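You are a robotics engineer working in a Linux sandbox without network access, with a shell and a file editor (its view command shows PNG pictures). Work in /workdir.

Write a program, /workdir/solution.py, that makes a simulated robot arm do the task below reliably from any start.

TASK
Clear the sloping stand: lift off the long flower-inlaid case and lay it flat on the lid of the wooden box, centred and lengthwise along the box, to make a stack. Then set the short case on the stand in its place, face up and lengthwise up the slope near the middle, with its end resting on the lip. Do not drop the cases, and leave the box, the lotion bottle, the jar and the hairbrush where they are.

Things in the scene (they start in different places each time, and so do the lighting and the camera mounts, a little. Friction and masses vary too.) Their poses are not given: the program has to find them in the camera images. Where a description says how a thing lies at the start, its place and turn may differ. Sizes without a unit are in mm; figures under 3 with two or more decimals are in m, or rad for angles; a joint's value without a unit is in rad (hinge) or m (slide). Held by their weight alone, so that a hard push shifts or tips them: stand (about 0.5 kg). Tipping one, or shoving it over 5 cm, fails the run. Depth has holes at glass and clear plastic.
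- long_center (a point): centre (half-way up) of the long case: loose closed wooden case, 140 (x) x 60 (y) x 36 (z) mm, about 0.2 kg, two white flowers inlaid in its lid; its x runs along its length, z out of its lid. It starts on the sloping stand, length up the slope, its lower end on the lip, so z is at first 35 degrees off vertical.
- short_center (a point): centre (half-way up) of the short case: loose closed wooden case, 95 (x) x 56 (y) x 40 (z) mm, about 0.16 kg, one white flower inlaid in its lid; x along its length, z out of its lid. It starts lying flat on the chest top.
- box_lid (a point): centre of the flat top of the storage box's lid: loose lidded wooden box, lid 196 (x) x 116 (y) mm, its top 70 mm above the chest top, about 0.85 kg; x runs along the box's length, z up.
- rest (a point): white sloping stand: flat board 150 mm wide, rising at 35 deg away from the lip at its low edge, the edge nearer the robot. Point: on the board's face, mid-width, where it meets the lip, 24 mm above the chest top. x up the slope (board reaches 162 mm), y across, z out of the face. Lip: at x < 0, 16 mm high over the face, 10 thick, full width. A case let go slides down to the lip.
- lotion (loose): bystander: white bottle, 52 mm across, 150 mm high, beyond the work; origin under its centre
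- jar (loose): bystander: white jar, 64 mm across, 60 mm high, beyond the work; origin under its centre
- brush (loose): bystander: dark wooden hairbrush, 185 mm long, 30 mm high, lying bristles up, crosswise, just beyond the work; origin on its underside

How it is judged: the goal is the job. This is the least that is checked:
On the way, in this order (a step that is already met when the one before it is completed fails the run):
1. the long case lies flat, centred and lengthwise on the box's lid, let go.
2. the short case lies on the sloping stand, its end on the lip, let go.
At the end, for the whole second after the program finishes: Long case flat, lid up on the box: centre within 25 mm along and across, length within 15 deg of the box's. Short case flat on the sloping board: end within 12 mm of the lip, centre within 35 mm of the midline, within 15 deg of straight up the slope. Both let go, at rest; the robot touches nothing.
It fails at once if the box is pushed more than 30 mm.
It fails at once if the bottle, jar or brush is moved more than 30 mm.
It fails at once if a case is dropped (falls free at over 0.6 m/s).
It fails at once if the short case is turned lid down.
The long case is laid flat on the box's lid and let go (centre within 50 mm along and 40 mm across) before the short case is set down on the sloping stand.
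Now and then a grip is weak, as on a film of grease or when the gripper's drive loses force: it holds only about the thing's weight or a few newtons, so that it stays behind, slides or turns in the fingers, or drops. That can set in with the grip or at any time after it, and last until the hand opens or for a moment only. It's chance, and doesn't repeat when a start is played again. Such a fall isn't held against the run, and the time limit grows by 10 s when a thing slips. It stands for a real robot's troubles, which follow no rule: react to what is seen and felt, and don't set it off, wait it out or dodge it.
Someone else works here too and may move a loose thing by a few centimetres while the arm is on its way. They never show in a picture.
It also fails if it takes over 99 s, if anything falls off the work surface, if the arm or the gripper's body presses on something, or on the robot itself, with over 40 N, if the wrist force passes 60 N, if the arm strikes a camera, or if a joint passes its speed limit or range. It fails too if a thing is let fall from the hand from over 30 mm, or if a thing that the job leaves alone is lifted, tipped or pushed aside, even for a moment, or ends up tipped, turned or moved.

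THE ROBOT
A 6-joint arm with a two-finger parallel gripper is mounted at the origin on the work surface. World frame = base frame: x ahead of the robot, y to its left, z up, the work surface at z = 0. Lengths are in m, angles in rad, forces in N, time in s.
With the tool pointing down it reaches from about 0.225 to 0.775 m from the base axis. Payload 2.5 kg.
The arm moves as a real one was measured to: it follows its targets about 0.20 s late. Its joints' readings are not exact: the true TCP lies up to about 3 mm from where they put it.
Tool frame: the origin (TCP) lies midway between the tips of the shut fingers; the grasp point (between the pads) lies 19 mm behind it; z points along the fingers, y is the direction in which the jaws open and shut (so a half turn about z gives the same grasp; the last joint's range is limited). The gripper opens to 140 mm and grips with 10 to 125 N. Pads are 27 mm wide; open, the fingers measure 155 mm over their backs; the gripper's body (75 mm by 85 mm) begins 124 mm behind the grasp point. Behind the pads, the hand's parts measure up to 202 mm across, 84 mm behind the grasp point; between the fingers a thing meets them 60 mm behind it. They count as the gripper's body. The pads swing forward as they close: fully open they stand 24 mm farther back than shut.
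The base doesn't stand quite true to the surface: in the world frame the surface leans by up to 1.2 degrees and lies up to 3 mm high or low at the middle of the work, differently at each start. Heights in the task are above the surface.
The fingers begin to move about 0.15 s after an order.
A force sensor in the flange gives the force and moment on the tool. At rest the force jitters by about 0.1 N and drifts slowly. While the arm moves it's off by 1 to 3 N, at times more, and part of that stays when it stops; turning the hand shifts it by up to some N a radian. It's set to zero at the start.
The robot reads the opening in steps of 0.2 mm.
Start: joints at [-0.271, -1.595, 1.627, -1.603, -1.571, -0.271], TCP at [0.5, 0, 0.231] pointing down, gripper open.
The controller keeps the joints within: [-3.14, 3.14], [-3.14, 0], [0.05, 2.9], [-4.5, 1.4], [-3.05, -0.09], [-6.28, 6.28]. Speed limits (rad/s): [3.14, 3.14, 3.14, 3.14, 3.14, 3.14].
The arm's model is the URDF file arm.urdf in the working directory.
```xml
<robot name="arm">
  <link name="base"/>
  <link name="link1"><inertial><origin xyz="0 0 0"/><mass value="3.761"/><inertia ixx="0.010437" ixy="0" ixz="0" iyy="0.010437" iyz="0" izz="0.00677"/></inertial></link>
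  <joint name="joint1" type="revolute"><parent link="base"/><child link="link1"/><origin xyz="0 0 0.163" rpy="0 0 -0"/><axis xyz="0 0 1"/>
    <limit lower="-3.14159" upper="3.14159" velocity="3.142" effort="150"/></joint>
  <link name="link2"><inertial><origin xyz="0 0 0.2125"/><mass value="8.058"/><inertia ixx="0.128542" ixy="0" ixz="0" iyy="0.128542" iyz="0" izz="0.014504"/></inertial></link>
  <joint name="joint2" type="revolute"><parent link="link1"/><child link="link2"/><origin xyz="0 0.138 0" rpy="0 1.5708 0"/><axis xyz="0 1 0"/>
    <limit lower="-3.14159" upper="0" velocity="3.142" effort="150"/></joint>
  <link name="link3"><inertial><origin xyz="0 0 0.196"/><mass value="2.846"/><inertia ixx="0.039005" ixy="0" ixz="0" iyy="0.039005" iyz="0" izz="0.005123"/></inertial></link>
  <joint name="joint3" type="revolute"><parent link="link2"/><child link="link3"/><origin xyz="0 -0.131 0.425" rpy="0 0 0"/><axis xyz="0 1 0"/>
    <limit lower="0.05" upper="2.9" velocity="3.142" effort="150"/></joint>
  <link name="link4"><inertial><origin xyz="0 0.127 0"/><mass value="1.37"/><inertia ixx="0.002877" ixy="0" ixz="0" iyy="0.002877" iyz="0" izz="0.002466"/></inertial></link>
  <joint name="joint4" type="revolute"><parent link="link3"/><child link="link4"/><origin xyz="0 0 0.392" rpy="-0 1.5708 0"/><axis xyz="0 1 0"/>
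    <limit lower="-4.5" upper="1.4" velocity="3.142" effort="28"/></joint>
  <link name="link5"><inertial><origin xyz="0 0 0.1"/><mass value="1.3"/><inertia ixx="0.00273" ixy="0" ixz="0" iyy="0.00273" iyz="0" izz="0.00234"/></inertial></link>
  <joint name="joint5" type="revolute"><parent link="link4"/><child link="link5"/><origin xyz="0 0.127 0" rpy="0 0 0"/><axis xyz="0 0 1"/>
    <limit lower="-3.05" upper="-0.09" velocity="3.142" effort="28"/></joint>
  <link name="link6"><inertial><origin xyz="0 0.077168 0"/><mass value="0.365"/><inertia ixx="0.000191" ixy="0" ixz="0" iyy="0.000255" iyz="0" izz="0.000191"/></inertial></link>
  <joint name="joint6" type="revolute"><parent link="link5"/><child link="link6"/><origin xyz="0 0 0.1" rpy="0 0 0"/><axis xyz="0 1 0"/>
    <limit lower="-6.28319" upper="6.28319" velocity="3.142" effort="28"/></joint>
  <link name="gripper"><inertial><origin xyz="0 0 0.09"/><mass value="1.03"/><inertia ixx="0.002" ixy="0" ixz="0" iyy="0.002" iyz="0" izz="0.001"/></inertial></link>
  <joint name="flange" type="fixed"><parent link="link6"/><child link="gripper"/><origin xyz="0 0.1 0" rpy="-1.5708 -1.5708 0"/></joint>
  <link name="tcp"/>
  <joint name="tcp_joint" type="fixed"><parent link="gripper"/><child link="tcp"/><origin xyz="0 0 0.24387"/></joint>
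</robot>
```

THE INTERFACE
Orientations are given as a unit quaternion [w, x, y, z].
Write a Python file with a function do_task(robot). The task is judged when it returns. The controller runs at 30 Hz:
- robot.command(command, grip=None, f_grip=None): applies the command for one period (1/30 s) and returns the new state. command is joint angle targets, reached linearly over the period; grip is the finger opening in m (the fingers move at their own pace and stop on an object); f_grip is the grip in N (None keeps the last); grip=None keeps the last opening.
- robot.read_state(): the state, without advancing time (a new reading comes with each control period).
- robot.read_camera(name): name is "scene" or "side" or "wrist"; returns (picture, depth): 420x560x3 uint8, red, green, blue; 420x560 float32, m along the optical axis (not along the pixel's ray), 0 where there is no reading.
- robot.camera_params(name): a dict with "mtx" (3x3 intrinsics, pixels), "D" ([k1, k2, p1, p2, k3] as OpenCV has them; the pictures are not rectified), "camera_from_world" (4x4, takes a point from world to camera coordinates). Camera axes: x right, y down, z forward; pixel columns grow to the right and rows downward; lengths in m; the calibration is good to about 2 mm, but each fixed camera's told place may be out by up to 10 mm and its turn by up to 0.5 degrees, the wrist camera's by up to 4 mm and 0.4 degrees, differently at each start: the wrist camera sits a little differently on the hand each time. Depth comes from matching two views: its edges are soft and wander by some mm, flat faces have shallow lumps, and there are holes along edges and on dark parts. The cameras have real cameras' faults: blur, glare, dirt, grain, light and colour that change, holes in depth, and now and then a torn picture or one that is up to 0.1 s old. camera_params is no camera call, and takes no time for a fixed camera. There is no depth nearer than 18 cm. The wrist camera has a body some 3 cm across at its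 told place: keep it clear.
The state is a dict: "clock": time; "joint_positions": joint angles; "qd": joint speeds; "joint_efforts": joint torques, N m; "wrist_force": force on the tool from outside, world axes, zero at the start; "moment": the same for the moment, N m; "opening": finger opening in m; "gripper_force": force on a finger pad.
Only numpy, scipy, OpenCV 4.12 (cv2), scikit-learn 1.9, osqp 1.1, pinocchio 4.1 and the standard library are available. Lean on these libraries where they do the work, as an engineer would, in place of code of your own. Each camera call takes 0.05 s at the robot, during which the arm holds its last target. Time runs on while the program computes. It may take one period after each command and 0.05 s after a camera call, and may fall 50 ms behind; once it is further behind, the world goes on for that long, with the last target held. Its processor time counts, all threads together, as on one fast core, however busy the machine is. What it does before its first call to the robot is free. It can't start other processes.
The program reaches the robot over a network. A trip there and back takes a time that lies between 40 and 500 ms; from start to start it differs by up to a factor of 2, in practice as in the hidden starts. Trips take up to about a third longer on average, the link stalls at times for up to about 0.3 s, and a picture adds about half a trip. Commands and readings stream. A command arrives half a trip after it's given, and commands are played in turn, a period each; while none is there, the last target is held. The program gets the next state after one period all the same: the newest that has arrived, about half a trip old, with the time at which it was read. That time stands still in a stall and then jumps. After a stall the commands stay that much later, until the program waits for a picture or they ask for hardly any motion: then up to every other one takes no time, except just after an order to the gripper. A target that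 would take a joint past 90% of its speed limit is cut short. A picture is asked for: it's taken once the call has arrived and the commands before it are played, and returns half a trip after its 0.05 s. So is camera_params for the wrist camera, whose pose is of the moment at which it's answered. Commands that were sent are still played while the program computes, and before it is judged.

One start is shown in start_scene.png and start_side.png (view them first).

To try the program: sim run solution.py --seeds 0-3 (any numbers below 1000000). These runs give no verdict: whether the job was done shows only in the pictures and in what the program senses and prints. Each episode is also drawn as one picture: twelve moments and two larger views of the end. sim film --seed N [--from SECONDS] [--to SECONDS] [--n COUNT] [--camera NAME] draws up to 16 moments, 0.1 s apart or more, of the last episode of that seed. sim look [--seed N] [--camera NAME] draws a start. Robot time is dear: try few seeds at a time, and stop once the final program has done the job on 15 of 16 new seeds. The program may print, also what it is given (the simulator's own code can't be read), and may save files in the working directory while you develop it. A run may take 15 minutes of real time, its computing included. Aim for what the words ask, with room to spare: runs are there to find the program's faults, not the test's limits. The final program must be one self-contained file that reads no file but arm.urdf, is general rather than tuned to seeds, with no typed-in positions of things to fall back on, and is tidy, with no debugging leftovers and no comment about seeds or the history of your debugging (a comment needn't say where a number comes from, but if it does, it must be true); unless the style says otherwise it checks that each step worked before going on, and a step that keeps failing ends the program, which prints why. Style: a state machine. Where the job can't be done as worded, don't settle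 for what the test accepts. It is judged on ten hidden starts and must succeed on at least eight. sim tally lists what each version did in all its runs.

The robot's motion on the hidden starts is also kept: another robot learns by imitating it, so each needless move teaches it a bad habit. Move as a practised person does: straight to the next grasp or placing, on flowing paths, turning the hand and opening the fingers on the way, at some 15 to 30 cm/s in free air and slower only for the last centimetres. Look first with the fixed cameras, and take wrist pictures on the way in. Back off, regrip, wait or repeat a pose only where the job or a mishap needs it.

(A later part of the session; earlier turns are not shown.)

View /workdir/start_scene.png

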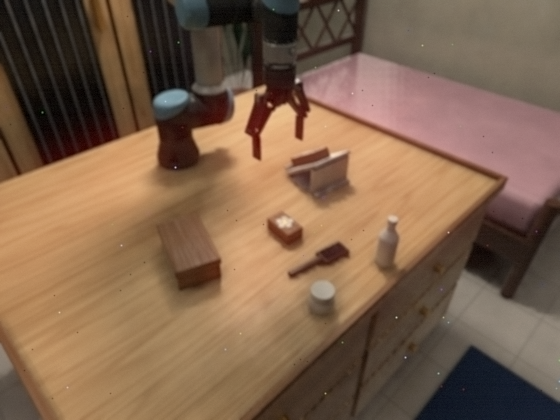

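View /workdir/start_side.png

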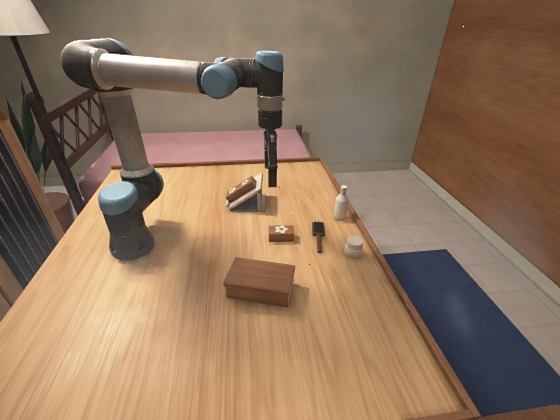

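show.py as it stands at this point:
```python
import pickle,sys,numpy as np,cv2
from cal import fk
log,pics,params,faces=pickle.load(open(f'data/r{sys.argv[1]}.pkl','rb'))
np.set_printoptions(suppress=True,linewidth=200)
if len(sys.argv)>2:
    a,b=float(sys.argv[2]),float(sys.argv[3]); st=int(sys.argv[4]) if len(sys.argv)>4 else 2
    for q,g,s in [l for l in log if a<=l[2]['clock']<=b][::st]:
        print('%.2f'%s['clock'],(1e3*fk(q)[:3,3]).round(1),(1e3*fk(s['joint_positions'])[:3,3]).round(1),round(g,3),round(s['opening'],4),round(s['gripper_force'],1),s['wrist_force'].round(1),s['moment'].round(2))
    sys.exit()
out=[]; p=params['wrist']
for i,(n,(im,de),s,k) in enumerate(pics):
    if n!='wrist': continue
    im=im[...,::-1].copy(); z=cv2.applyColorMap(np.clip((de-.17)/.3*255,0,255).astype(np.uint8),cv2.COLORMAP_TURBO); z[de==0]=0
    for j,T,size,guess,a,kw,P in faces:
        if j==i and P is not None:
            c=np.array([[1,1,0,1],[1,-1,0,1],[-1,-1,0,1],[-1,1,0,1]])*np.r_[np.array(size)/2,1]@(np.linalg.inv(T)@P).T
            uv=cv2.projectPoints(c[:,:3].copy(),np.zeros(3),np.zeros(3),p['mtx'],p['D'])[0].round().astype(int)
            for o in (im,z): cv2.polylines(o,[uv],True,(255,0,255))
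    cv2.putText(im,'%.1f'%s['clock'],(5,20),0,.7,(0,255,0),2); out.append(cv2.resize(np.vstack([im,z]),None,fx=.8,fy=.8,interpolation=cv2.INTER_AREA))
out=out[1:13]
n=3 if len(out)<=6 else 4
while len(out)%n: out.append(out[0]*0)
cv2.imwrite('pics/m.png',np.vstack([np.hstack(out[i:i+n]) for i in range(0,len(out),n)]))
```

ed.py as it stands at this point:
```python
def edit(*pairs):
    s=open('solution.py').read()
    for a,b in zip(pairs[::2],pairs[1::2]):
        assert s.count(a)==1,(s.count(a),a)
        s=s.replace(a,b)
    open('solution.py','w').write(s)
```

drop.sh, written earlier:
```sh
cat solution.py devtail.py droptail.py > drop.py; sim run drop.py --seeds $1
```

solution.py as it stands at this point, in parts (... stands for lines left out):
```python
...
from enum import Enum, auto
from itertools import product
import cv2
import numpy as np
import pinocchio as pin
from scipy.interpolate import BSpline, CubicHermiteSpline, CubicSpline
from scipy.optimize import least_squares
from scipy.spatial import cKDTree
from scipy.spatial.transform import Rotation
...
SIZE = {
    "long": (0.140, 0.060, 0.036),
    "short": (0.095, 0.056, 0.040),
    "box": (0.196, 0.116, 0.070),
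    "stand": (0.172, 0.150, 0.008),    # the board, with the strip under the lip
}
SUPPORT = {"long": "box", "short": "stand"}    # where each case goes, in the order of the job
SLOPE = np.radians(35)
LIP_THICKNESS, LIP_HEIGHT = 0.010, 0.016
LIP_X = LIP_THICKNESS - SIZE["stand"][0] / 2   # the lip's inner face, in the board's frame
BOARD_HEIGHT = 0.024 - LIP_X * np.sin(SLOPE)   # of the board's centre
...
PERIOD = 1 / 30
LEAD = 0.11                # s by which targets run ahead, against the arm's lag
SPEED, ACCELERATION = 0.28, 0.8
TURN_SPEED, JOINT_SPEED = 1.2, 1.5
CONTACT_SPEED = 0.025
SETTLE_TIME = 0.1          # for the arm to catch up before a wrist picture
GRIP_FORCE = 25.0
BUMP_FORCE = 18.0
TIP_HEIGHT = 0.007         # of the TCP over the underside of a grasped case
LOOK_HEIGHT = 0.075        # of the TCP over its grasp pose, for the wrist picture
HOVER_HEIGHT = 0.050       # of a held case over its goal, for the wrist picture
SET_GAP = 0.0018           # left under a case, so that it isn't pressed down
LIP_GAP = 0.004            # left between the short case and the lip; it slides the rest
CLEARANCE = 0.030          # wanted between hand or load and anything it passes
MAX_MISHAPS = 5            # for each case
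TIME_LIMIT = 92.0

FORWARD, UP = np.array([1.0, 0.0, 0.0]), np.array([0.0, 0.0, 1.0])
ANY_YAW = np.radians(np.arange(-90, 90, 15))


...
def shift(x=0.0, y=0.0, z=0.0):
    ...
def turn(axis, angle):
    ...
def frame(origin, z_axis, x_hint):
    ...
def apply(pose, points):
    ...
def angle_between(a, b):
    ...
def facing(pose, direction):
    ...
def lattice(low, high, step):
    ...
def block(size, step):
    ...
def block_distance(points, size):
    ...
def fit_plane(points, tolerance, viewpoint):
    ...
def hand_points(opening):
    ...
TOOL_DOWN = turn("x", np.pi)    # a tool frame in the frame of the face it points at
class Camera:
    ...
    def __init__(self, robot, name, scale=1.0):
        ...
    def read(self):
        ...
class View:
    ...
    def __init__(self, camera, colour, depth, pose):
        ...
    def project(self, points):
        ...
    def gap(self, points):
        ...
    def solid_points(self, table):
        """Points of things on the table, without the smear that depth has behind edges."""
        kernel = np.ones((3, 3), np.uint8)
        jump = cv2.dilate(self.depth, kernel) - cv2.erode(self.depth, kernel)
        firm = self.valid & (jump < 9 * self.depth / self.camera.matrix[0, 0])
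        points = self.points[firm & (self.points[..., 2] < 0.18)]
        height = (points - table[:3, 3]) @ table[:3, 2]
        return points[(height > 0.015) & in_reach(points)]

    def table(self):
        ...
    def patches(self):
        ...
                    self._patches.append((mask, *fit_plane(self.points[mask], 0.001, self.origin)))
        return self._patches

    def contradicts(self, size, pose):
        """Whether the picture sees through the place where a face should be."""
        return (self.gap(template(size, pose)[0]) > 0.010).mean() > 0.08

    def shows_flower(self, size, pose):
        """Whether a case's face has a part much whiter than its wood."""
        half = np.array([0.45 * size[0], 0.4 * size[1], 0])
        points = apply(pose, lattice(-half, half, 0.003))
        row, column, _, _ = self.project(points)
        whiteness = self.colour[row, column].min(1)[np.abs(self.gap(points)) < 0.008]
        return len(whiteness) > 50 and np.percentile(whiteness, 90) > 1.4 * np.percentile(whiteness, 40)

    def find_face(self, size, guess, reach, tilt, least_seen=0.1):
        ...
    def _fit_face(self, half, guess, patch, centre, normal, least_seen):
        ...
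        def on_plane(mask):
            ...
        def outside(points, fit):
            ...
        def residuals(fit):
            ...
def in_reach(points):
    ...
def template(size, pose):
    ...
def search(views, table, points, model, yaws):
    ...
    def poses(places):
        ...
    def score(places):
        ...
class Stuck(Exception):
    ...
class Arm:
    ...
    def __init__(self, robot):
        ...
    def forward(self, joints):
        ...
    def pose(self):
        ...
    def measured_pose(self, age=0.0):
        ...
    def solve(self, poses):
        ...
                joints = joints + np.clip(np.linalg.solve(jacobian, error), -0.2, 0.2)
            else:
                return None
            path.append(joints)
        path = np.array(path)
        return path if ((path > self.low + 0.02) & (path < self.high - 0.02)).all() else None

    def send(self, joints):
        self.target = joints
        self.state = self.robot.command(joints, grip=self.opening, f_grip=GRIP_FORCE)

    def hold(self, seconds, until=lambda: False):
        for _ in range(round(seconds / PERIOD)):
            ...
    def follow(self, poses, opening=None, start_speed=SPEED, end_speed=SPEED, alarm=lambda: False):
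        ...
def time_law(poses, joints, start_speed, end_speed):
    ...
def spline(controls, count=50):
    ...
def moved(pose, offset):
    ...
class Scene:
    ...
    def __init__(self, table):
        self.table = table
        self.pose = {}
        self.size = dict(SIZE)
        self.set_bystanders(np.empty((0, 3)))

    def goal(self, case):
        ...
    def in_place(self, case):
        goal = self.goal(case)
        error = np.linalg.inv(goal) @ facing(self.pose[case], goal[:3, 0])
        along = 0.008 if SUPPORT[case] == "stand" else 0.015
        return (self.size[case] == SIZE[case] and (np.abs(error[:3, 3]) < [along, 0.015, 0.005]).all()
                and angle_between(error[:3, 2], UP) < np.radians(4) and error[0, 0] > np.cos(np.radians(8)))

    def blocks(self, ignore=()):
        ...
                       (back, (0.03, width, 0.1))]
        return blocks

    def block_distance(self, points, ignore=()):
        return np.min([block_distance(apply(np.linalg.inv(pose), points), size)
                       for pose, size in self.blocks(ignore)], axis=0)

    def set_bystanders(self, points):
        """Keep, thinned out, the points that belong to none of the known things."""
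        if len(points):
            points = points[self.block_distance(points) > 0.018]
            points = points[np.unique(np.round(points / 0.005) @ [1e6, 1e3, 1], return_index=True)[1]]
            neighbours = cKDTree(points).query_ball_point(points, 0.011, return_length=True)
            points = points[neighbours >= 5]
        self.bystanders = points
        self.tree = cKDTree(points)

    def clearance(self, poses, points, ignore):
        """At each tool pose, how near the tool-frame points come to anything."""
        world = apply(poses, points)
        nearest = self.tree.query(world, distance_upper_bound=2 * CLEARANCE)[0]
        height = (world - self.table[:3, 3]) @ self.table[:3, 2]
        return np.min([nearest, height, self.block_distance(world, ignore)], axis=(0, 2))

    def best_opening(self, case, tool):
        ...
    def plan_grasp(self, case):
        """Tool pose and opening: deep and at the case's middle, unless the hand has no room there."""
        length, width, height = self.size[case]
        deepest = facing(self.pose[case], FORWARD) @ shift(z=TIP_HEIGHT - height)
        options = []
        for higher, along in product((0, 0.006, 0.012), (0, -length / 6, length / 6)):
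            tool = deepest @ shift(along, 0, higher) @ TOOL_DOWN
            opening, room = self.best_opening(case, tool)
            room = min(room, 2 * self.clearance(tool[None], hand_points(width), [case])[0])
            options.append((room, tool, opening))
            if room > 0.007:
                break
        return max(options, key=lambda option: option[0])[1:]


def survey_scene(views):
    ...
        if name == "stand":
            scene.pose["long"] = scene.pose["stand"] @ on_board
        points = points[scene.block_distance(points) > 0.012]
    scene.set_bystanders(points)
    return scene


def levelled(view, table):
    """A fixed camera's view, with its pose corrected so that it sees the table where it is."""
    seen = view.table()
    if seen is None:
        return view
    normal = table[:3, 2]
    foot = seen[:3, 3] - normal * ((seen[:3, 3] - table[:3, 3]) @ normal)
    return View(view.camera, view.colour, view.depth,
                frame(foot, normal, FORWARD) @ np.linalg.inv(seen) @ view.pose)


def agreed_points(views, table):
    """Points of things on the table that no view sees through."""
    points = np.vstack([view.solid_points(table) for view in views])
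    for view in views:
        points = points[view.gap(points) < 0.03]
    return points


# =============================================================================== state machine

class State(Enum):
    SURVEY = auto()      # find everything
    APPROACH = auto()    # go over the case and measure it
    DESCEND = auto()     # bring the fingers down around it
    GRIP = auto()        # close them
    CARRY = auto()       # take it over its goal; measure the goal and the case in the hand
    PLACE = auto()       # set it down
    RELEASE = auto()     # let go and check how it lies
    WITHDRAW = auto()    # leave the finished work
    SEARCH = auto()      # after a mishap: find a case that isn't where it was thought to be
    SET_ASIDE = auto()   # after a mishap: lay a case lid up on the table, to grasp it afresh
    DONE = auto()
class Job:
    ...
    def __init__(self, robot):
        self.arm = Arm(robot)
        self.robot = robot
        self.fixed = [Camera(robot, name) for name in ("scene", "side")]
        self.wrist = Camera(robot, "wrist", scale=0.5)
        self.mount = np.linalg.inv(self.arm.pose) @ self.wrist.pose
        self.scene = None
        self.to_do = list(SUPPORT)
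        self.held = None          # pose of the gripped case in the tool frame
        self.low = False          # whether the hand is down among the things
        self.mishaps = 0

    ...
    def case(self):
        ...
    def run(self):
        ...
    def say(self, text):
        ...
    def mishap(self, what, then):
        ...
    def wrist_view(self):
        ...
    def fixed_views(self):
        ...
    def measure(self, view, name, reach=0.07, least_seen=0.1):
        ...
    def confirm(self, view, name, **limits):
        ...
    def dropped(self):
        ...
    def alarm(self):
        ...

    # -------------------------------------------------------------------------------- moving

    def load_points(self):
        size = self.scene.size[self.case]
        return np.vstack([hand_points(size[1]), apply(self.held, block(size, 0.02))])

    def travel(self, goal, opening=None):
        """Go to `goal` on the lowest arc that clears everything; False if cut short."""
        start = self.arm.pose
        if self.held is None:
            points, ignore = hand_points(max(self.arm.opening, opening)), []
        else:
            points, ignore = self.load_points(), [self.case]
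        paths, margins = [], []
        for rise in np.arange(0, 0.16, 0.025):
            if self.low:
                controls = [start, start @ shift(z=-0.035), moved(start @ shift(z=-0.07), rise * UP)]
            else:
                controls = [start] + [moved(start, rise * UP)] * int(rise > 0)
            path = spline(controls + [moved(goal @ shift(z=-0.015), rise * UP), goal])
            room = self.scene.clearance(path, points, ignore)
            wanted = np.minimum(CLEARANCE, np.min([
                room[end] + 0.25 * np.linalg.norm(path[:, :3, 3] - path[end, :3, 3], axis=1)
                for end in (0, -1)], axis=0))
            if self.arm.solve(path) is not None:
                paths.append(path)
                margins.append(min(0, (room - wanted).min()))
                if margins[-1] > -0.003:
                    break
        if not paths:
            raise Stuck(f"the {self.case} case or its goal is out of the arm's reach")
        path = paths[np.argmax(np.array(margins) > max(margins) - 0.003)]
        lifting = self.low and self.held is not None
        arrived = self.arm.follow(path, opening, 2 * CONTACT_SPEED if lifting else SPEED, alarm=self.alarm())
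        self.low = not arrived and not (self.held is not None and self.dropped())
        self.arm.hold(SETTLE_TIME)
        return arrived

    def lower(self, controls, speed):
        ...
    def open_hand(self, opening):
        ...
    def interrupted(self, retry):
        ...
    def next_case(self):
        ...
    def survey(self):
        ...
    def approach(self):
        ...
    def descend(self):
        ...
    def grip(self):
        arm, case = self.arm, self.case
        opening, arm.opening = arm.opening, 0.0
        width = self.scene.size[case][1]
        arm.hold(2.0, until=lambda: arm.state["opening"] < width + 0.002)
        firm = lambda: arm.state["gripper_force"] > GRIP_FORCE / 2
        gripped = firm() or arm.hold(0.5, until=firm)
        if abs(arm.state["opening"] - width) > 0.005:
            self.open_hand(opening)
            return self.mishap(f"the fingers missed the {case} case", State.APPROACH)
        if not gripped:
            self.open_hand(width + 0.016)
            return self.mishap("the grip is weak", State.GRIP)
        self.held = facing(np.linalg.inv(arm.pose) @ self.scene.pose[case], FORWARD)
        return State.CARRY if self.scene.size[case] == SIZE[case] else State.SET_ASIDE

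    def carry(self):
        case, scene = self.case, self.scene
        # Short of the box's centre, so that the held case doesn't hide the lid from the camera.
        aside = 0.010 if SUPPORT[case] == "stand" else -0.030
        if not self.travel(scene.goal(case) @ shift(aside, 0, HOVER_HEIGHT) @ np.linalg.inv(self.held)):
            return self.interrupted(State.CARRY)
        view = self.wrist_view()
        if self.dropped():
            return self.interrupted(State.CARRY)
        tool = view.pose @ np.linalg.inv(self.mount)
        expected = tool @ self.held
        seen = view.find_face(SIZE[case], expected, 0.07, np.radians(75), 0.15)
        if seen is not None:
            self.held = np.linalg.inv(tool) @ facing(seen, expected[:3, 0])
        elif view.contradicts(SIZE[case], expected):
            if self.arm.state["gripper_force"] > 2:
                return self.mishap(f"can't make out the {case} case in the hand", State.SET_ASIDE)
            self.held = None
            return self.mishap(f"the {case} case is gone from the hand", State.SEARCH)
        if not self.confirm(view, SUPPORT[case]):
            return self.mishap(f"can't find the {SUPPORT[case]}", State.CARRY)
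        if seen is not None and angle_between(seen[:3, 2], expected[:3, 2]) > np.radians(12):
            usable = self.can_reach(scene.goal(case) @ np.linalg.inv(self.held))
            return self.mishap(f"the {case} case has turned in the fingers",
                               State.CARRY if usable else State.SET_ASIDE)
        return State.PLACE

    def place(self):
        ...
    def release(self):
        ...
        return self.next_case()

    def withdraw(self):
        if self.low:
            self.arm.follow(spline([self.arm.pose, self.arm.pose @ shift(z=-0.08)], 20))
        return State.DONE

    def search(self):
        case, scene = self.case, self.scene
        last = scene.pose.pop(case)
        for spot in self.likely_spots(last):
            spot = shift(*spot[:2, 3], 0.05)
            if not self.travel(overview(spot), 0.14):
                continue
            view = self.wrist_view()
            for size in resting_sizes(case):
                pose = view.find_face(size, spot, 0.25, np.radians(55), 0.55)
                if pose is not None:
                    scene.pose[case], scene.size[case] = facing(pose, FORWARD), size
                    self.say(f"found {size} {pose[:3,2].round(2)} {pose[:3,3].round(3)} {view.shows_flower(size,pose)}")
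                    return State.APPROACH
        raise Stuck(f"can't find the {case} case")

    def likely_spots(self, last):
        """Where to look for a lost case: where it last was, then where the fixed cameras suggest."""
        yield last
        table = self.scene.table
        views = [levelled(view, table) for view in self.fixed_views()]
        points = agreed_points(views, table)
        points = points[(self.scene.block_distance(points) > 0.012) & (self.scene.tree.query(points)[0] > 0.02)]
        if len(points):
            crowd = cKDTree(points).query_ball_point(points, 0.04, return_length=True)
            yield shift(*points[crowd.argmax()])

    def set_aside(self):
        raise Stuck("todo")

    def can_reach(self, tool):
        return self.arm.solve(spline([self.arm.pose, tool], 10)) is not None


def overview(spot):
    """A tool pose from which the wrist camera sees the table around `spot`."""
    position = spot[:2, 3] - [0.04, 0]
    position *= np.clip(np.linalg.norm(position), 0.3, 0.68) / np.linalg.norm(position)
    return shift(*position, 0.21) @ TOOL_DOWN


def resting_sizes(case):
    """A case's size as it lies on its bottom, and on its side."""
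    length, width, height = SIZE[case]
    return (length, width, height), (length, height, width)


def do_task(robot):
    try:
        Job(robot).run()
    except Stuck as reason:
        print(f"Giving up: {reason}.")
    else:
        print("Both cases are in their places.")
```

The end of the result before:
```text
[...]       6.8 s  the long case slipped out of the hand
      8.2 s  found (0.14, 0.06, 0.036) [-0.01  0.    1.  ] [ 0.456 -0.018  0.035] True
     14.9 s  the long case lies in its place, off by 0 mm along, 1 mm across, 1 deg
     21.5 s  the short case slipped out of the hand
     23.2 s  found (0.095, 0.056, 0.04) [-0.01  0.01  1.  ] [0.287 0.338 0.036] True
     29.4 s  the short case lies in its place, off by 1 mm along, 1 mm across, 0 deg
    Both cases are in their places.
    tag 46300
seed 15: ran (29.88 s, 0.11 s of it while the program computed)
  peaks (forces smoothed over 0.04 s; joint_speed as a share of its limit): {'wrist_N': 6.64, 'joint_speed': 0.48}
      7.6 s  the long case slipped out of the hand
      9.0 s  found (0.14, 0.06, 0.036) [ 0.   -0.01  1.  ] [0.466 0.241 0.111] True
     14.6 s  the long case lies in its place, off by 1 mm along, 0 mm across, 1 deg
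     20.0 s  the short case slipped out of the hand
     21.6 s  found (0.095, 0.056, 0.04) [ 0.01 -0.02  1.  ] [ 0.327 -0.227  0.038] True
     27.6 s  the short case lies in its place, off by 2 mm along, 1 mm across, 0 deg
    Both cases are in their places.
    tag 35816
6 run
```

```bash
cd /workdir; python3 show.py 55739; ls pics | tail -20; cp $(ls -t pics/film_*_12.png | head -1) pics/f.png
```

View /workdir/pics/m.png

View /workdir/pics/f.png

```text
look_28.png
look_29.png
look_30.png
look_31.png
look_32.png
look_33.png
look_34.png
look_35.png
look_36.png
look_37.png
look_38.png
look_39.png
look_40.png
look_41.png
look_42.png
look_43.png
look_44.png
look_45.png
m.png
top.png
```

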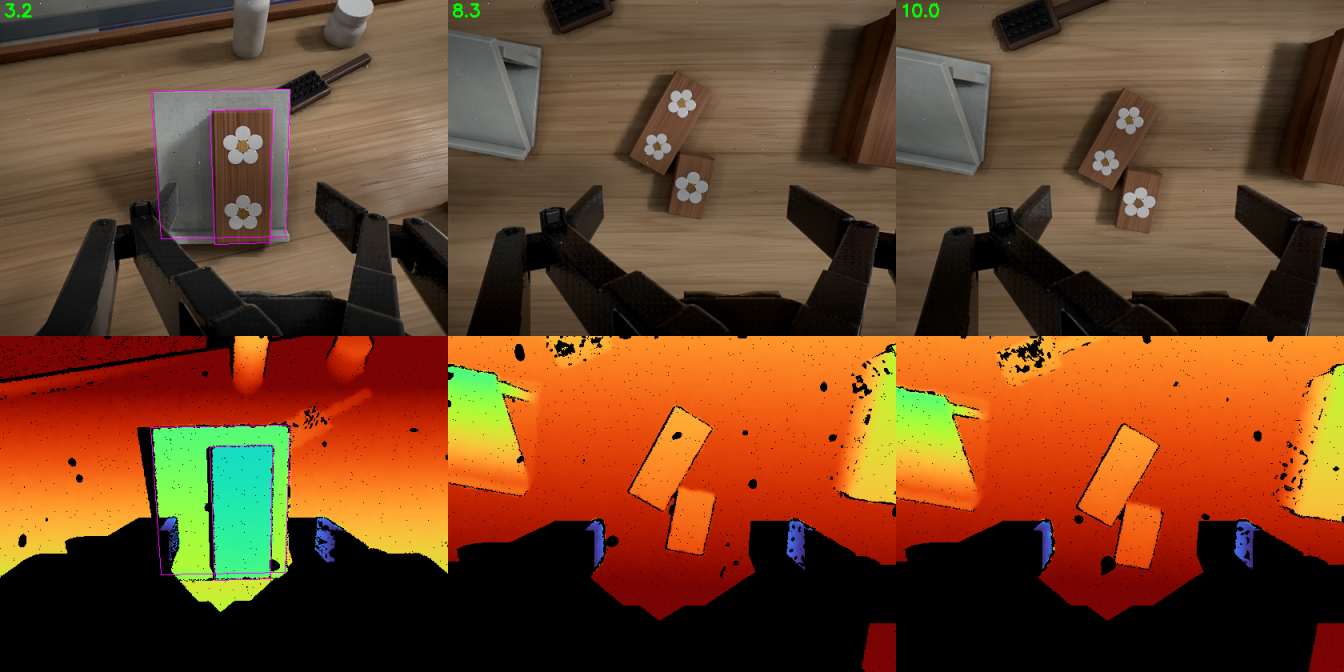

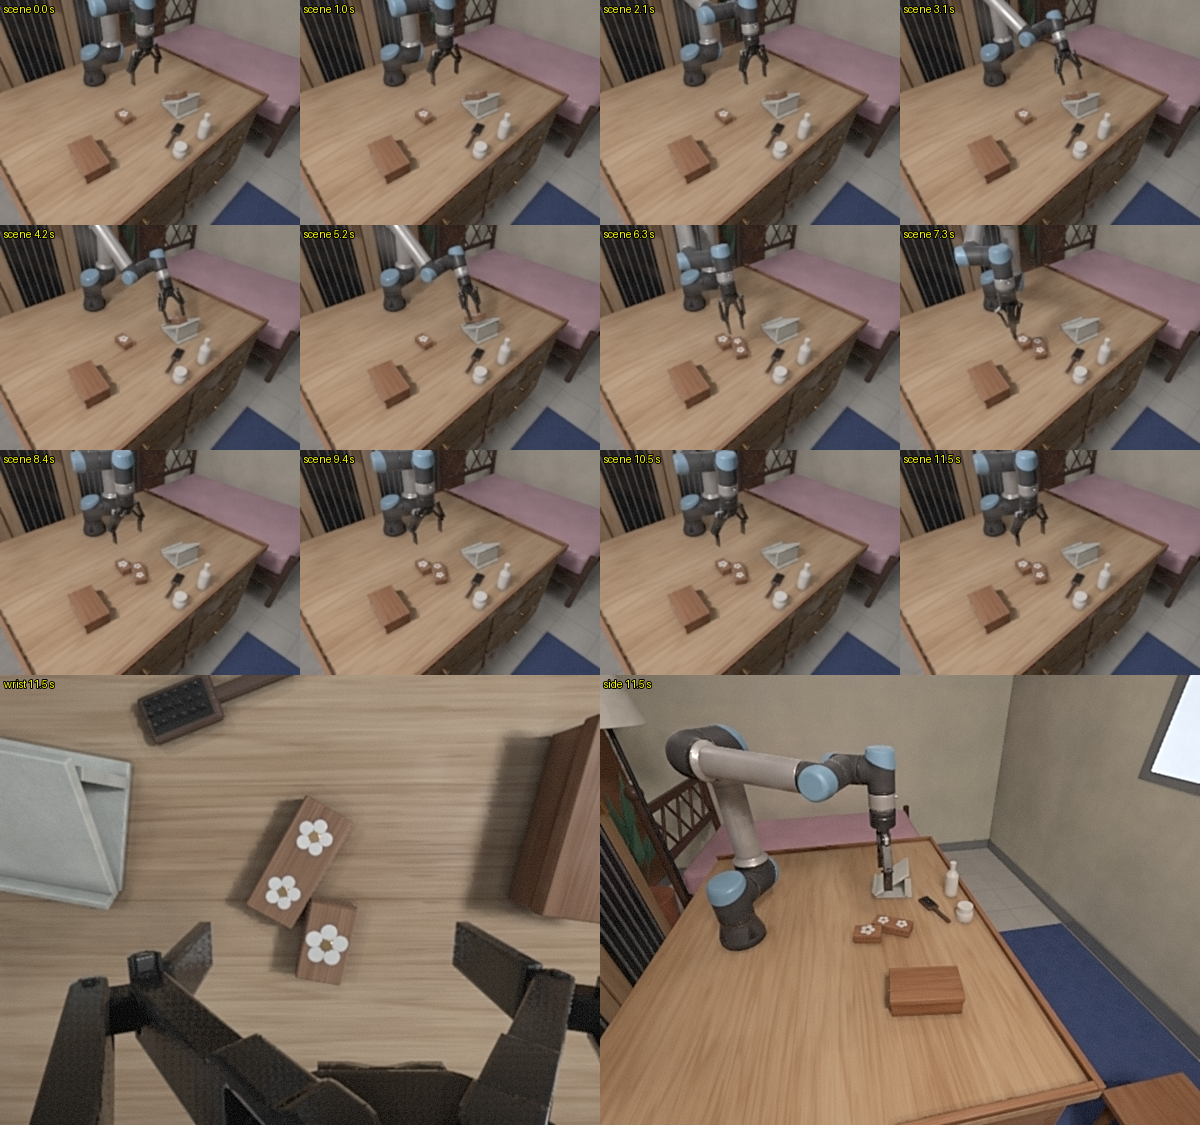

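```bash
cd /workdir; python3 - <<'E'
from ed import edit
edit('''    def shows_flower(self, size, pose):
        """Whether a case's face has a part much whiter than its wood."""''','''    def supports(self, size, pose):
        """Whether the picture shows most of a face where it should be."""
        there = np.abs(self.gap(template(size, pose)[0])) < 0.006
        return there.mean() > 0.6 and not self.contradicts(size, pose)

    def shows_flower(self, size, pose):
        """Whether a case's face has a part much whiter than its wood; None if the face isn't seen."""''',
'''        return len(whiteness) > 50 and np.percentile(whiteness, 90) > 1.4 * np.percentile(whiteness, 40)''',
'''        if len(whiteness) < 0.4 * len(points):
            return None
        return bool(np.percentile(whiteness, 90) > 1.4 * np.percentile(whiteness, 40))''',
'''    def send(self, joints):''','''    def can_reach(self, pose):
        """Whether the tool can go to `pose` with the wrist's joints well above the things."""
        path = self.solve(spline([self.pose, pose], 10))
        if path is None:
            return False
        self.forward(path[-1])
        return min(self.data.oMi[joint].translation[2] for joint in (4, 5, 6)) > WRIST_HEIGHT

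    def send(self, joints):''',
'MAX_MISHAPS = 5 ','''WRIST_HEIGHT = 0.20        # least height of the wrist's joints when the hand leans far over
SIDE_GRIP_DEPTH = 0.025    # of the TCP under the top of a case that lies on its side
TIPPING_ANGLE = np.radians(50)   # leant this far, a case on its side settles on its bottom
MAX_MISHAPS = 6 ''',
'''    def set_bystanders(self, points):''','''    def set_bystanders(self, points, margin=0.018):''',
'self.block_distance(points) > 0.018]','self.block_distance(points) > margin]',
'''        nearest = self.tree.query(world, distance_upper_bound=2 * CLEARANCE)[0]
        height = (world - self.table[:3, 3]) @ self.table[:3, 2]
        return np.min([nearest, height, self.block_distance(world, ignore)], axis=(0, 2))
''','''        distances = [self.tree.query(world, distance_upper_bound=2 * CLEARANCE)[0],
                     self.block_distance(world, ignore)]
        if "table" not in ignore:
            distances.append((world - self.table[:3, 3]) @ self.table[:3, 2])
        return np.min(distances, axis=(0, 2))

    def on_side(self, case):
        return self.size[case] != SIZE[case]

    def spots_near(self, pose):
        """Upright poses on the table, ever farther from under `pose` and more turned from it."""
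        local = np.linalg.inv(self.table) @ pose
        yaw = np.arctan2(-local[0, 1], local[1, 1])
        offsets = lattice([-0.2, -0.2], [0.2, 0.2], 0.04)
        options = product(offsets, np.radians([0, -45, 45, -90, 90]))
        for offset, more in sorted(options, key=lambda o: np.linalg.norm(o[0]) + 0.1 * abs(o[1])):
            spot = self.table @ shift(*(local[:2, 3] + offset)) @ turn("z", yaw + more)
            if 0.38 < np.linalg.norm(spot[:2, 3]) < 0.68 and abs(spot[1, 3]) < spot[0, 3]:
                yield spot
''',
'return (self.size[case] == SIZE[case] and','return (not self.on_side(case) and',
'''        deepest = facing(self.pose[case], FORWARD) @ shift(z=TIP_HEIGHT - height)''','''        depth = SIDE_GRIP_DEPTH if self.on_side(case) else height - TIP_HEIGHT
        deepest = facing(self.pose[case], FORWARD) @ shift(z=-depth)''',
'''    SET_ASIDE = auto() ''','''    INSPECT = auto()     # after a mishap: see which way the lid of a case on its side faces
    SET_ASIDE = auto() ''',
'''        self.low = False          #''','''        self.lid_normal = None    # of a case that lies on its side
        self.low = False          #''',
'return State.CARRY if self.scene.size[case] == SIZE[case] else State.SET_ASIDE','return State.SET_ASIDE if self.scene.on_side(case) else State.CARRY',
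'usable = self.can_reach(','usable = self.arm.can_reach(',
'''        if seen is not None and angle_between(seen[:3, 2], expected[:3, 2]) > np.radians(12):
''','''        if seen is None:
            return State.PLACE
        # The case is midway between the pads; any offset seen there is the camera's own.
        self.mount = shift(y=-self.held[1, 3]) @ self.mount
        if angle_between(seen[:3, 2], expected[:3, 2]) > np.radians(12):
''')
s=open('solution.py').read()
a=s.index('    def search(self)'); b=s.index('def do_task')
s=s[:a]+'''    def search(self):
        case, scene = self.case, self.scene
        for spot in self.likely_spots(scene.pose.pop(case)[:3, 3]):
            if not self.travel(overview(spot), 0.14):
                continue
            view = self.wrist_view()
            # A falling case may have knocked other things.
            for name in list(scene.pose):
                self.measure(view, name, least_seen=0.5)
            size, pose = find_fallen(view, scene.table, case, spot)
            if pose is None:
                continue
            scene.pose[case], scene.size[case] = facing(pose, FORWARD), size
            standing = scene.bystanders[view.gap(scene.bystanders) < 0.02]
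            scene.set_bystanders(np.vstack([standing, view.solid_points(scene.table)]), margin=0.008)
            if scene.on_side(case):
                return State.INSPECT
            if view.shows_flower(size, pose) is False:
                raise Stuck(f"the {case} case lies lid down, and this hand can't turn it over")
            return State.APPROACH
        raise Stuck(f"can't find the {case} case")

    def likely_spots(self, last):
        """Where to look for a lost case: where it last was, then where the fixed cameras see something new."""
        yield last
        scene = self.scene
        points = agreed_points([levelled(view, scene.table) for view in self.fixed_views()], scene.table)
        points = points[(scene.block_distance(points) > 0.012) & (scene.tree.query(points)[0] > 0.02)]
        if len(points):
            crowd = cKDTree(points).query_ball_point(points, 0.04, return_length=True)
            yield points[crowd.argmax()]
        yield last - 0.08 * FORWARD

    def inspect(self):
        case, scene = self.case, self.scene
        pose, (_, width, height) = scene.pose[case], scene.size[case]
        room = lambda side: scene.block_distance(apply(pose, np.array([[0, side * 0.07, -0.02]])), [case])[0]
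        for side in sorted((-1, 1), key=room, reverse=True):
            face = pose @ shift(0, side * width / 2, -height / 2) @ turn("x", -side * np.pi / 2)
            tool = pose @ turn("x", -side * np.radians(30)) @ shift(z=0.15) @ TOOL_DOWN
            if self.arm.can_reach(tool) and self.travel(tool, 0.14):
                view = self.wrist_view()
                seen = view.find_face(SIZE[case], face, 0.03, np.radians(20), 0.4)
                flower = view.shows_flower(SIZE[case], face if seen is None else seen)
                if flower is not None:
                    self.lid_normal = face[:3, 2] * (1 if flower else -1)
                    return State.APPROACH
        raise Stuck(f"can't see which way the {case} case faces")

    def set_aside(self):
        case, scene = self.case, self.scene
        _, width, height = scene.size[case]
        self.held[1, 3] = 0
        let_go = rest = shift(z=height)
        if scene.on_side(case):
            # Lean it on its lower edge, past its balance, so that it settles lid up when let go.
            side = np.sign(self.lid_normal @ scene.pose[case][:3, 1])
            let_go = turn("x", side * TIPPING_ANGLE) @ shift(0, side * width / 2, height)
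            rest = shift(0, -side * height / 2, width)
        to_tool, points = let_go @ np.linalg.inv(self.held), self.load_points()
        for spot in scene.spots_near(scene.pose[case]):
            way = np.array([spot @ shift(z=z) @ to_tool for z in (0.05, 0.025, 0.003)])
            if scene.clearance(way, points, [case, "table"]).min() > CLEARANCE and self.arm.can_reach(way[-1]):
                break
        else:
            raise Stuck(f"there's no room to lay the {case} case down")
        if not self.travel(way[0]):
            return self.interrupted(State.SET_ASIDE)
        self.lower(list(way[1:]), CONTACT_SPEED)
        self.arm.hold(SETTLE_TIME)
        self.open_hand(width + 0.016)
        self.arm.follow(spline([self.arm.pose, self.arm.pose @ shift(z=-0.05)], 20), start_speed=CONTACT_SPEED)
        scene.pose[case], scene.size[case] = facing(spot @ rest, FORWARD), SIZE[case]
        return State.APPROACH


'''+s[b:]
s=s.replace('''def levelled(view''','''def overview(spot):
    """A tool pose from which the wrist camera sees the table around a point."""
    position = spot[:2] - 0.04 * FORWARD[:2]
    radius = np.linalg.norm(position)
    return shift(*position * np.clip(radius, 0.3, 0.68) / radius, 0.21) @ TOOL_DOWN


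def find_fallen(view, table, case, spot):
    """Size, as it lies, and pose of a case near `spot` in a wrist view; (None, None) if there is none."""
    length, width, height = SIZE[case]
    sizes = (length, width, height), (length, height, width)
    for size in sizes:
        pose = view.find_face(size, shift(*spot[:2], 0.05), 0.25, np.radians(55), 0.55)
        if pose is not None:
            return size, pose
    # Against the other case it makes no flat patch of its own: match its outline instead.
    for size in sizes:
        lying = shift(z=size[2])
        place, _ = search([view], table, view.solid_points(table), template(size, lying), ANY_YAW)
        if place is not None and view.supports(size, place @ lying):
            return size, place @ lying
    return None, None


def levelled(view''')
s=s.replace('''        points = self.points[firm & (self.points[..., 2] < 0.18)]''','''        points = self.points[firm & (self.points[..., 2] < 0.18)]''')
open('solution.py','w').write(s)
E
sh drop.sh 12-13 | grep -v -E "drawn|printed:"
```

```text
seed 12: ran (32.46 s, 0.14 s of it while the program computed)
  peaks (forces smoothed over 0.04 s; joint_speed as a share of its limit): {'wrist_N': 7.36, 'joint_speed': 0.48}
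      0.0 s  SURVEY
      1.1 s  APPROACH
            face (0.14, 0.06, 0.036) [0.1 0.4 1.4] [ 0.5 -0.2  1.3]
            face (0.172, 0.15, 0.008) [-1.6 20.6  1.2] [ 0.4 -0.2  0.9]
      3.2 s  DESCEND
      3.9 s  GRIP
      4.5 s  CARRY
      6.6 s  the long case slipped out of the hand
      6.6 s  SEARCH
            face (0.196, 0.116, 0.07) NONE
            face (0.172, 0.15, 0.008) [ 0.1 -1.2  2.2] [0.6 0.1 0.1]
            face (0.095, 0.056, 0.04) NONE
            face (0.14, 0.06, 0.036) NONE
            face (0.14, 0.036, 0.06) NONE
      8.2 s  APPROACH
            face (0.14, 0.06, 0.036) NONE
            face (0.14, 0.06, 0.036) NONE
     10.2 s  DESCEND
     11.0 s  GRIP
     11.6 s  CARRY
            face (0.14, 0.06, 0.036) [1.7 1.2 1.2] [0.  0.2 0.1]
            face (0.196, 0.116, 0.07) [3.4 2.  1.9] [0.  0.3 2.8]
     14.0 s  PLACE
     15.0 s  RELEASE
            face (0.196, 0.116, 0.07) [ 0.1 -0.1  0.2] [-0.  -0.2 -0.1]
            face (0.14, 0.06, 0.036) [-0.1 -0.4 -1.1] [-0.2 -0.2 -0.4]
     15.7 s  the long case lies in its place, off by 0 mm along, 0 mm across, 0 deg
     15.7 s  APPROACH
            face (0.095, 0.056, 0.04) [-7.4 -9.1  0.3] [ -0.2   0.2 -17.7]
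     18.0 s  DESCEND
     19.0 s  GRIP
     19.6 s  CARRY
     22.0 s  the short case slipped out of the hand
     22.0 s  SEARCH
            face (0.196, 0.116, 0.07) NONE
            face (0.172, 0.15, 0.008) [ 3.2  0.7 -3.2] [-0.2  0.3  0. ]
            face (0.14, 0.06, 0.036) NONE
            face (0.095, 0.056, 0.04) [-85.6  60.7 -10.5] [-1.1 -0.3 -5.3]
     23.8 s  APPROACH
            face (0.095, 0.056, 0.04) [ 2.4  0.9 -0. ] [ 0.4 -0.4 -1.1]
     25.3 s  DESCEND
     26.2 s  GRIP
     26.8 s  CARRY
            face (0.095, 0.056, 0.04) [-0.4  0.4  0.8] [ 0.2  0.5 -0.4]
            face (0.172, 0.15, 0.008) [-0.1 -1.3  0.3] [-0.3 -0.6  0.5]
     28.6 s  PLACE
     29.5 s  RELEASE
            face (0.172, 0.15, 0.008) [-2.   0.   0.8] [-0.   0.3 -0.3]
            face (0.095, 0.056, 0.04) [-4.6 -0.8 -0.6] [-0.1  0.4  0.2]
     30.1 s  the short case lies in its place, off by 1 mm along, 1 mm across, 0 deg
     30.1 s  WITHDRAW
    Both cases are in their places.
    tag 55739
seed 13: ran (10.83 s, 0.14 s of it while the program computed)
  peaks (forces smoothed over 0.04 s; joint_speed as a share of its limit): {'wrist_N': 4.33, 'joint_speed': 0.33}; upsets: ['short_case was moved 32 mm at 1.8 s']
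      0.0 s  SURVEY
      1.1 s  APPROACH
            face (0.14, 0.06, 0.036) [0.4 0.9 1.5] [-1.3 -0.2 -1.1]
            face (0.172, 0.15, 0.008) [-0.7  8.   1.3] [-1.2 -0.2 -1.7]
      3.4 s  DESCEND
      4.2 s  GRIP
      4.8 s  CARRY
      8.0 s  the long case slipped out of the hand
      8.0 s  SEARCH
            face (0.196, 0.116, 0.07) [ 0.6 -0.1 -1.3] [-0.   0.1  2.5]
            face (0.172, 0.15, 0.008) NONE
            face (0.095, 0.056, 0.04) [-16.7 -27.2  -0.8] [0.5 0.1 7. ]
            face (0.14, 0.06, 0.036) [46.4 86.1 -9.5] [ -0.    0.7 -35.1]
    Giving up: the long case lies lid down, and this hand can't turn it over.
    tag 50731
2 run
```

```bash
cd /workdir; python3 show.py 50731; sim film --seed 13 --from 7.3 --to 9 --n 16 --camera side
```

View /workdir/pics/m.png

```text
picture: /workdir/pics/part_0_13.png
```

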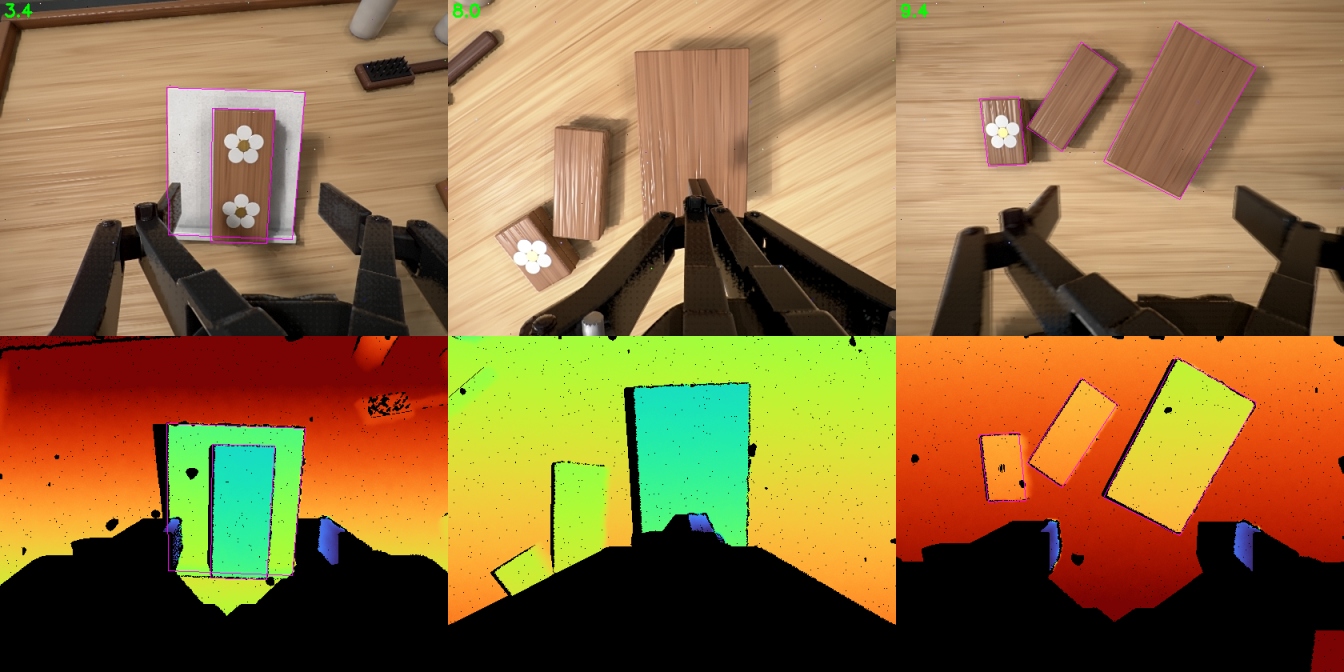

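```bash
cd /workdir; python3 - <<'E'
from ed import edit
edit('''WRIST_HEIGHT = 0.20        # least height of the wrist's joints when the hand leans far over
SIDE_GRIP_DEPTH = 0.025    # of the TCP under the top of a case that lies on its side
TIPPING_ANGLE = np.radians(50)   # leant this far, a case on its side settles on its bottom
''','''WRIST_CLEARANCE = 0.09     # wanted around the wrist's joints when the hand leans far over
TIPPING_DEPTH = 0.022      # of the TCP under the top of a case that is to be tipped over
TIPPING_MARGIN = np.radians(15)   # by which such a case is leant past its balance
''',
'''    def can_reach(self, pose):
        """Whether the tool can go to `pose` with the wrist's joints well above the things."""
        path = self.solve(spline([self.pose, pose], 10))
        if path is None:
            return False
        self.forward(path[-1])
        return min(self.data.oMi[joint].translation[2] for joint in (4, 5, 6)) > WRIST_HEIGHT
''','''    def wrist_points(self, joints):
        """Where the last three joints are."""
        self.forward(joints)
        return np.array([self.data.oMi[joint].translation for joint in (4, 5, 6)])
''',
'''    def travel(self''','''    def can_reach(self, tool):
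        """Whether the arm can take a tool pose with its wrist clear of everything."""
        path = self.arm.solve(spline([self.arm.pose, tool], 10))
        return path is not None and self.scene.clearance(
            np.eye(4)[None], self.arm.wrist_points(path[-1]), [self.case])[0] > WRIST_CLEARANCE

    def travel(self''',
'distance_upper_bound=2 * CLEARANCE','distance_upper_bound=0.1',
'''    def on_side(self, case):
        return self.size[case] != SIZE[case]

''','',
'''        self.size = dict(SIZE)
''','''        self.size = dict(SIZE)    # length, width and height as each thing lies
        self.upset = {}           # which way the lid faces, for a case that doesn't lie lid up
''',
'return (not self.on_side(case) and','return (case not in self.upset and',
'SIDE_GRIP_DEPTH if self.on_side(case)','TIPPING_DEPTH if case in self.upset',
'''        self.lid_normal = None    # of a case that lies on its side
''','',
'if self.scene.on_side(case) else State.CARRY','if case in self.scene.upset else State.CARRY',
'''            if scene.on_side(case):
                return State.INSPECT
            if view.shows_flower(size, pose) is False:
                raise Stuck(f"the {case} case lies lid down, and this hand can't turn it over")
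''','''            scene.upset.pop(case, None)
            if size != SIZE[case]:
                self.say(f"the {case} case lies on its side")
                return State.INSPECT
            if view.shows_flower(size, pose) is False:
                self.say(f"the {case} case lies lid down")
                scene.upset[case] = -pose[:3, 2]
''',
'self.lid_normal = face','scene.upset[case] = face',
'# after a mishap: lay a case lid up on the table, to grasp it afresh','# after a mishap: lay a case on the table, tipped towards lid up, to grasp it afresh')
s=open('solution.py').read().replace('self.arm.can_reach','self.can_reach')
a=s.index('    def set_aside(self)'); b=s.index('def do_task')
s=s[:a]+'''    def set_aside(self):
        case, scene = self.case, self.scene
        _, width, height = scene.size[case]
        opening = width + 0.014
        self.held[1, 3] = 0
        ways_to_lie = [shift(z=height)]
        if case in scene.upset:
            # Leant on a long edge, past its balance, it makes a quarter turn when let go.
            across = scene.upset[case] @ scene.pose[case][:3, 1]
            sides = (-1, 1) if scene.size[case] == SIZE[case] else (np.sign(across),)
            ways_to_lie = [turn("x", side * (np.arctan2(width, height) + TIPPING_MARGIN))
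                           @ shift(0, side * width / 2, height) for side in sides]
        points = self.load_points()
        for spot, lying in product(scene.spots_near(scene.pose[case]), ways_to_lie):
            to_tool = lying @ np.linalg.inv(self.held)
            lowest = min(0, apply(to_tool, hand_points(opening))[:, 2].min())
            way = np.array([spot @ shift(z=z - lowest) @ to_tool for z in (0.05, 0.025, 0.005)])
            if scene.clearance(way, points, [case, "table"]).min() > CLEARANCE and self.can_reach(way[-1]):
                break
        else:
            raise Stuck(f"there's no room to lay the {case} case down")
        if not self.travel(way[0]):
            return self.interrupted(State.SET_ASIDE)
        self.lower(list(way[1:]), CONTACT_SPEED)
        self.arm.hold(SETTLE_TIME)
        self.open_hand(opening)
        self.arm.follow(spline([self.arm.pose, self.arm.pose @ shift(z=-0.05)], 20), start_speed=CONTACT_SPEED)
        return State.SEARCH


'''+s[b:]
s=s.replace('''            points, ignore = hand_points(max(self.arm.opening, opening)), []''','''            points, ignore = hand_points(max(self.arm.opening, opening)), []''')
open('solution.py','w').write(s)
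E
cat > tiptail.py <<'E'

_sf=View.shows_flower; _lied=set()
def _shows(self,size,pose):
    r=_sf(self,size,pose); print('        flower',r)
    if r and size not in _lied and _J.case not in _J.scene.upset and pose[2,2]>.9: _lied.add(size); return False
    return r
View.shows_flower=_shows
E
cat solution.py devtail.py droptail.py tiptail.py > drop.py; sim run drop.py --seeds 10-11 | grep -v -E "drawn|printed:|face"
```

```text
seed 10: ran (44.74 s, 0.2 s of it while the program computed)
  peaks (forces smoothed over 0.04 s; joint_speed as a share of its limit): {'wrist_N': 6.71, 'joint_speed': 0.46}
      0.0 s  SURVEY
      0.8 s  APPROACH
      3.1 s  DESCEND
      4.0 s  GRIP
      4.5 s  CARRY
      6.7 s  the long case slipped out of the hand
      6.7 s  SEARCH
            flower True
      8.3 s  the long case lies lid down
      8.3 s  APPROACH
      9.7 s  DESCEND
     10.6 s  GRIP
     11.1 s  SET_ASIDE
     15.6 s  SEARCH
            flower True
     17.9 s  APPROACH
     19.3 s  DESCEND
     20.1 s  GRIP
     20.7 s  CARRY
     23.1 s  PLACE
     24.1 s  RELEASE
     24.6 s  the long case lies in its place, off by 1 mm along, 2 mm across, 1 deg
     24.6 s  APPROACH
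     26.6 s  DESCEND
     27.5 s  GRIP
     28.0 s  CARRY
     28.9 s  the short case slipped out of the hand
     28.9 s  SEARCH
            flower True
     30.4 s  the short case lies lid down
     30.4 s  APPROACH
     31.7 s  DESCEND
     32.6 s  GRIP
     33.1 s  SET_ASIDE
     34.0 s  the short case slipped out of the hand
     34.0 s  SEARCH
            flower True
     35.5 s  APPROACH
     36.9 s  DESCEND
     37.7 s  GRIP
     38.2 s  CARRY
     41.0 s  PLACE
     41.9 s  RELEASE
     42.5 s  the short case lies in its place, off by 2 mm along, 0 mm across, 1 deg
     42.5 s  WITHDRAW
    Both cases are in their places.
    tag 38320
seed 11: ran (50.24 s, 0.37 s of it while the program computed)
  peaks (forces smoothed over 0.04 s; joint_speed as a share of its limit): {'wrist_N': 7.84, 'joint_speed': 0.47}
      0.0 s  SURVEY
      1.1 s  APPROACH
      3.7 s  DESCEND
      4.5 s  GRIP
      5.1 s  CARRY
      7.2 s  the long case slipped out of the hand
      7.2 s  SEARCH
            flower True
      8.8 s  the long case lies lid down
      8.8 s  APPROACH
     10.3 s  DESCEND
     11.1 s  GRIP
     11.7 s  SET_ASIDE
     15.7 s  SEARCH
            flower True
     17.9 s  APPROACH
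     19.5 s  DESCEND
     20.3 s  GRIP
     20.9 s  CARRY
     23.2 s  PLACE
     24.1 s  RELEASE
     24.8 s  the long case lies in its place, off by 1 mm along, 1 mm across, 0 deg
     24.8 s  APPROACH
     26.8 s  DESCEND
     27.6 s  GRIP
     28.2 s  CARRY
     29.9 s  the short case slipped out of the hand
     29.9 s  SEARCH
            flower True
     31.6 s  the short case lies lid down
     31.6 s  APPROACH
     33.1 s  DESCEND
     33.9 s  GRIP
     34.5 s  SET_ASIDE
     38.9 s  SEARCH
            flower True
     41.2 s  APPROACH
     42.8 s  DESCEND
     43.6 s  GRIP
     44.2 s  CARRY
     46.3 s  PLACE
     47.2 s  RELEASE
     47.9 s  the short case lies in its place, off by 2 mm along, 0 mm across, 0 deg
     47.9 s  WITHDRAW
    Both cases are in their places.
    tag 68171
2 run
```

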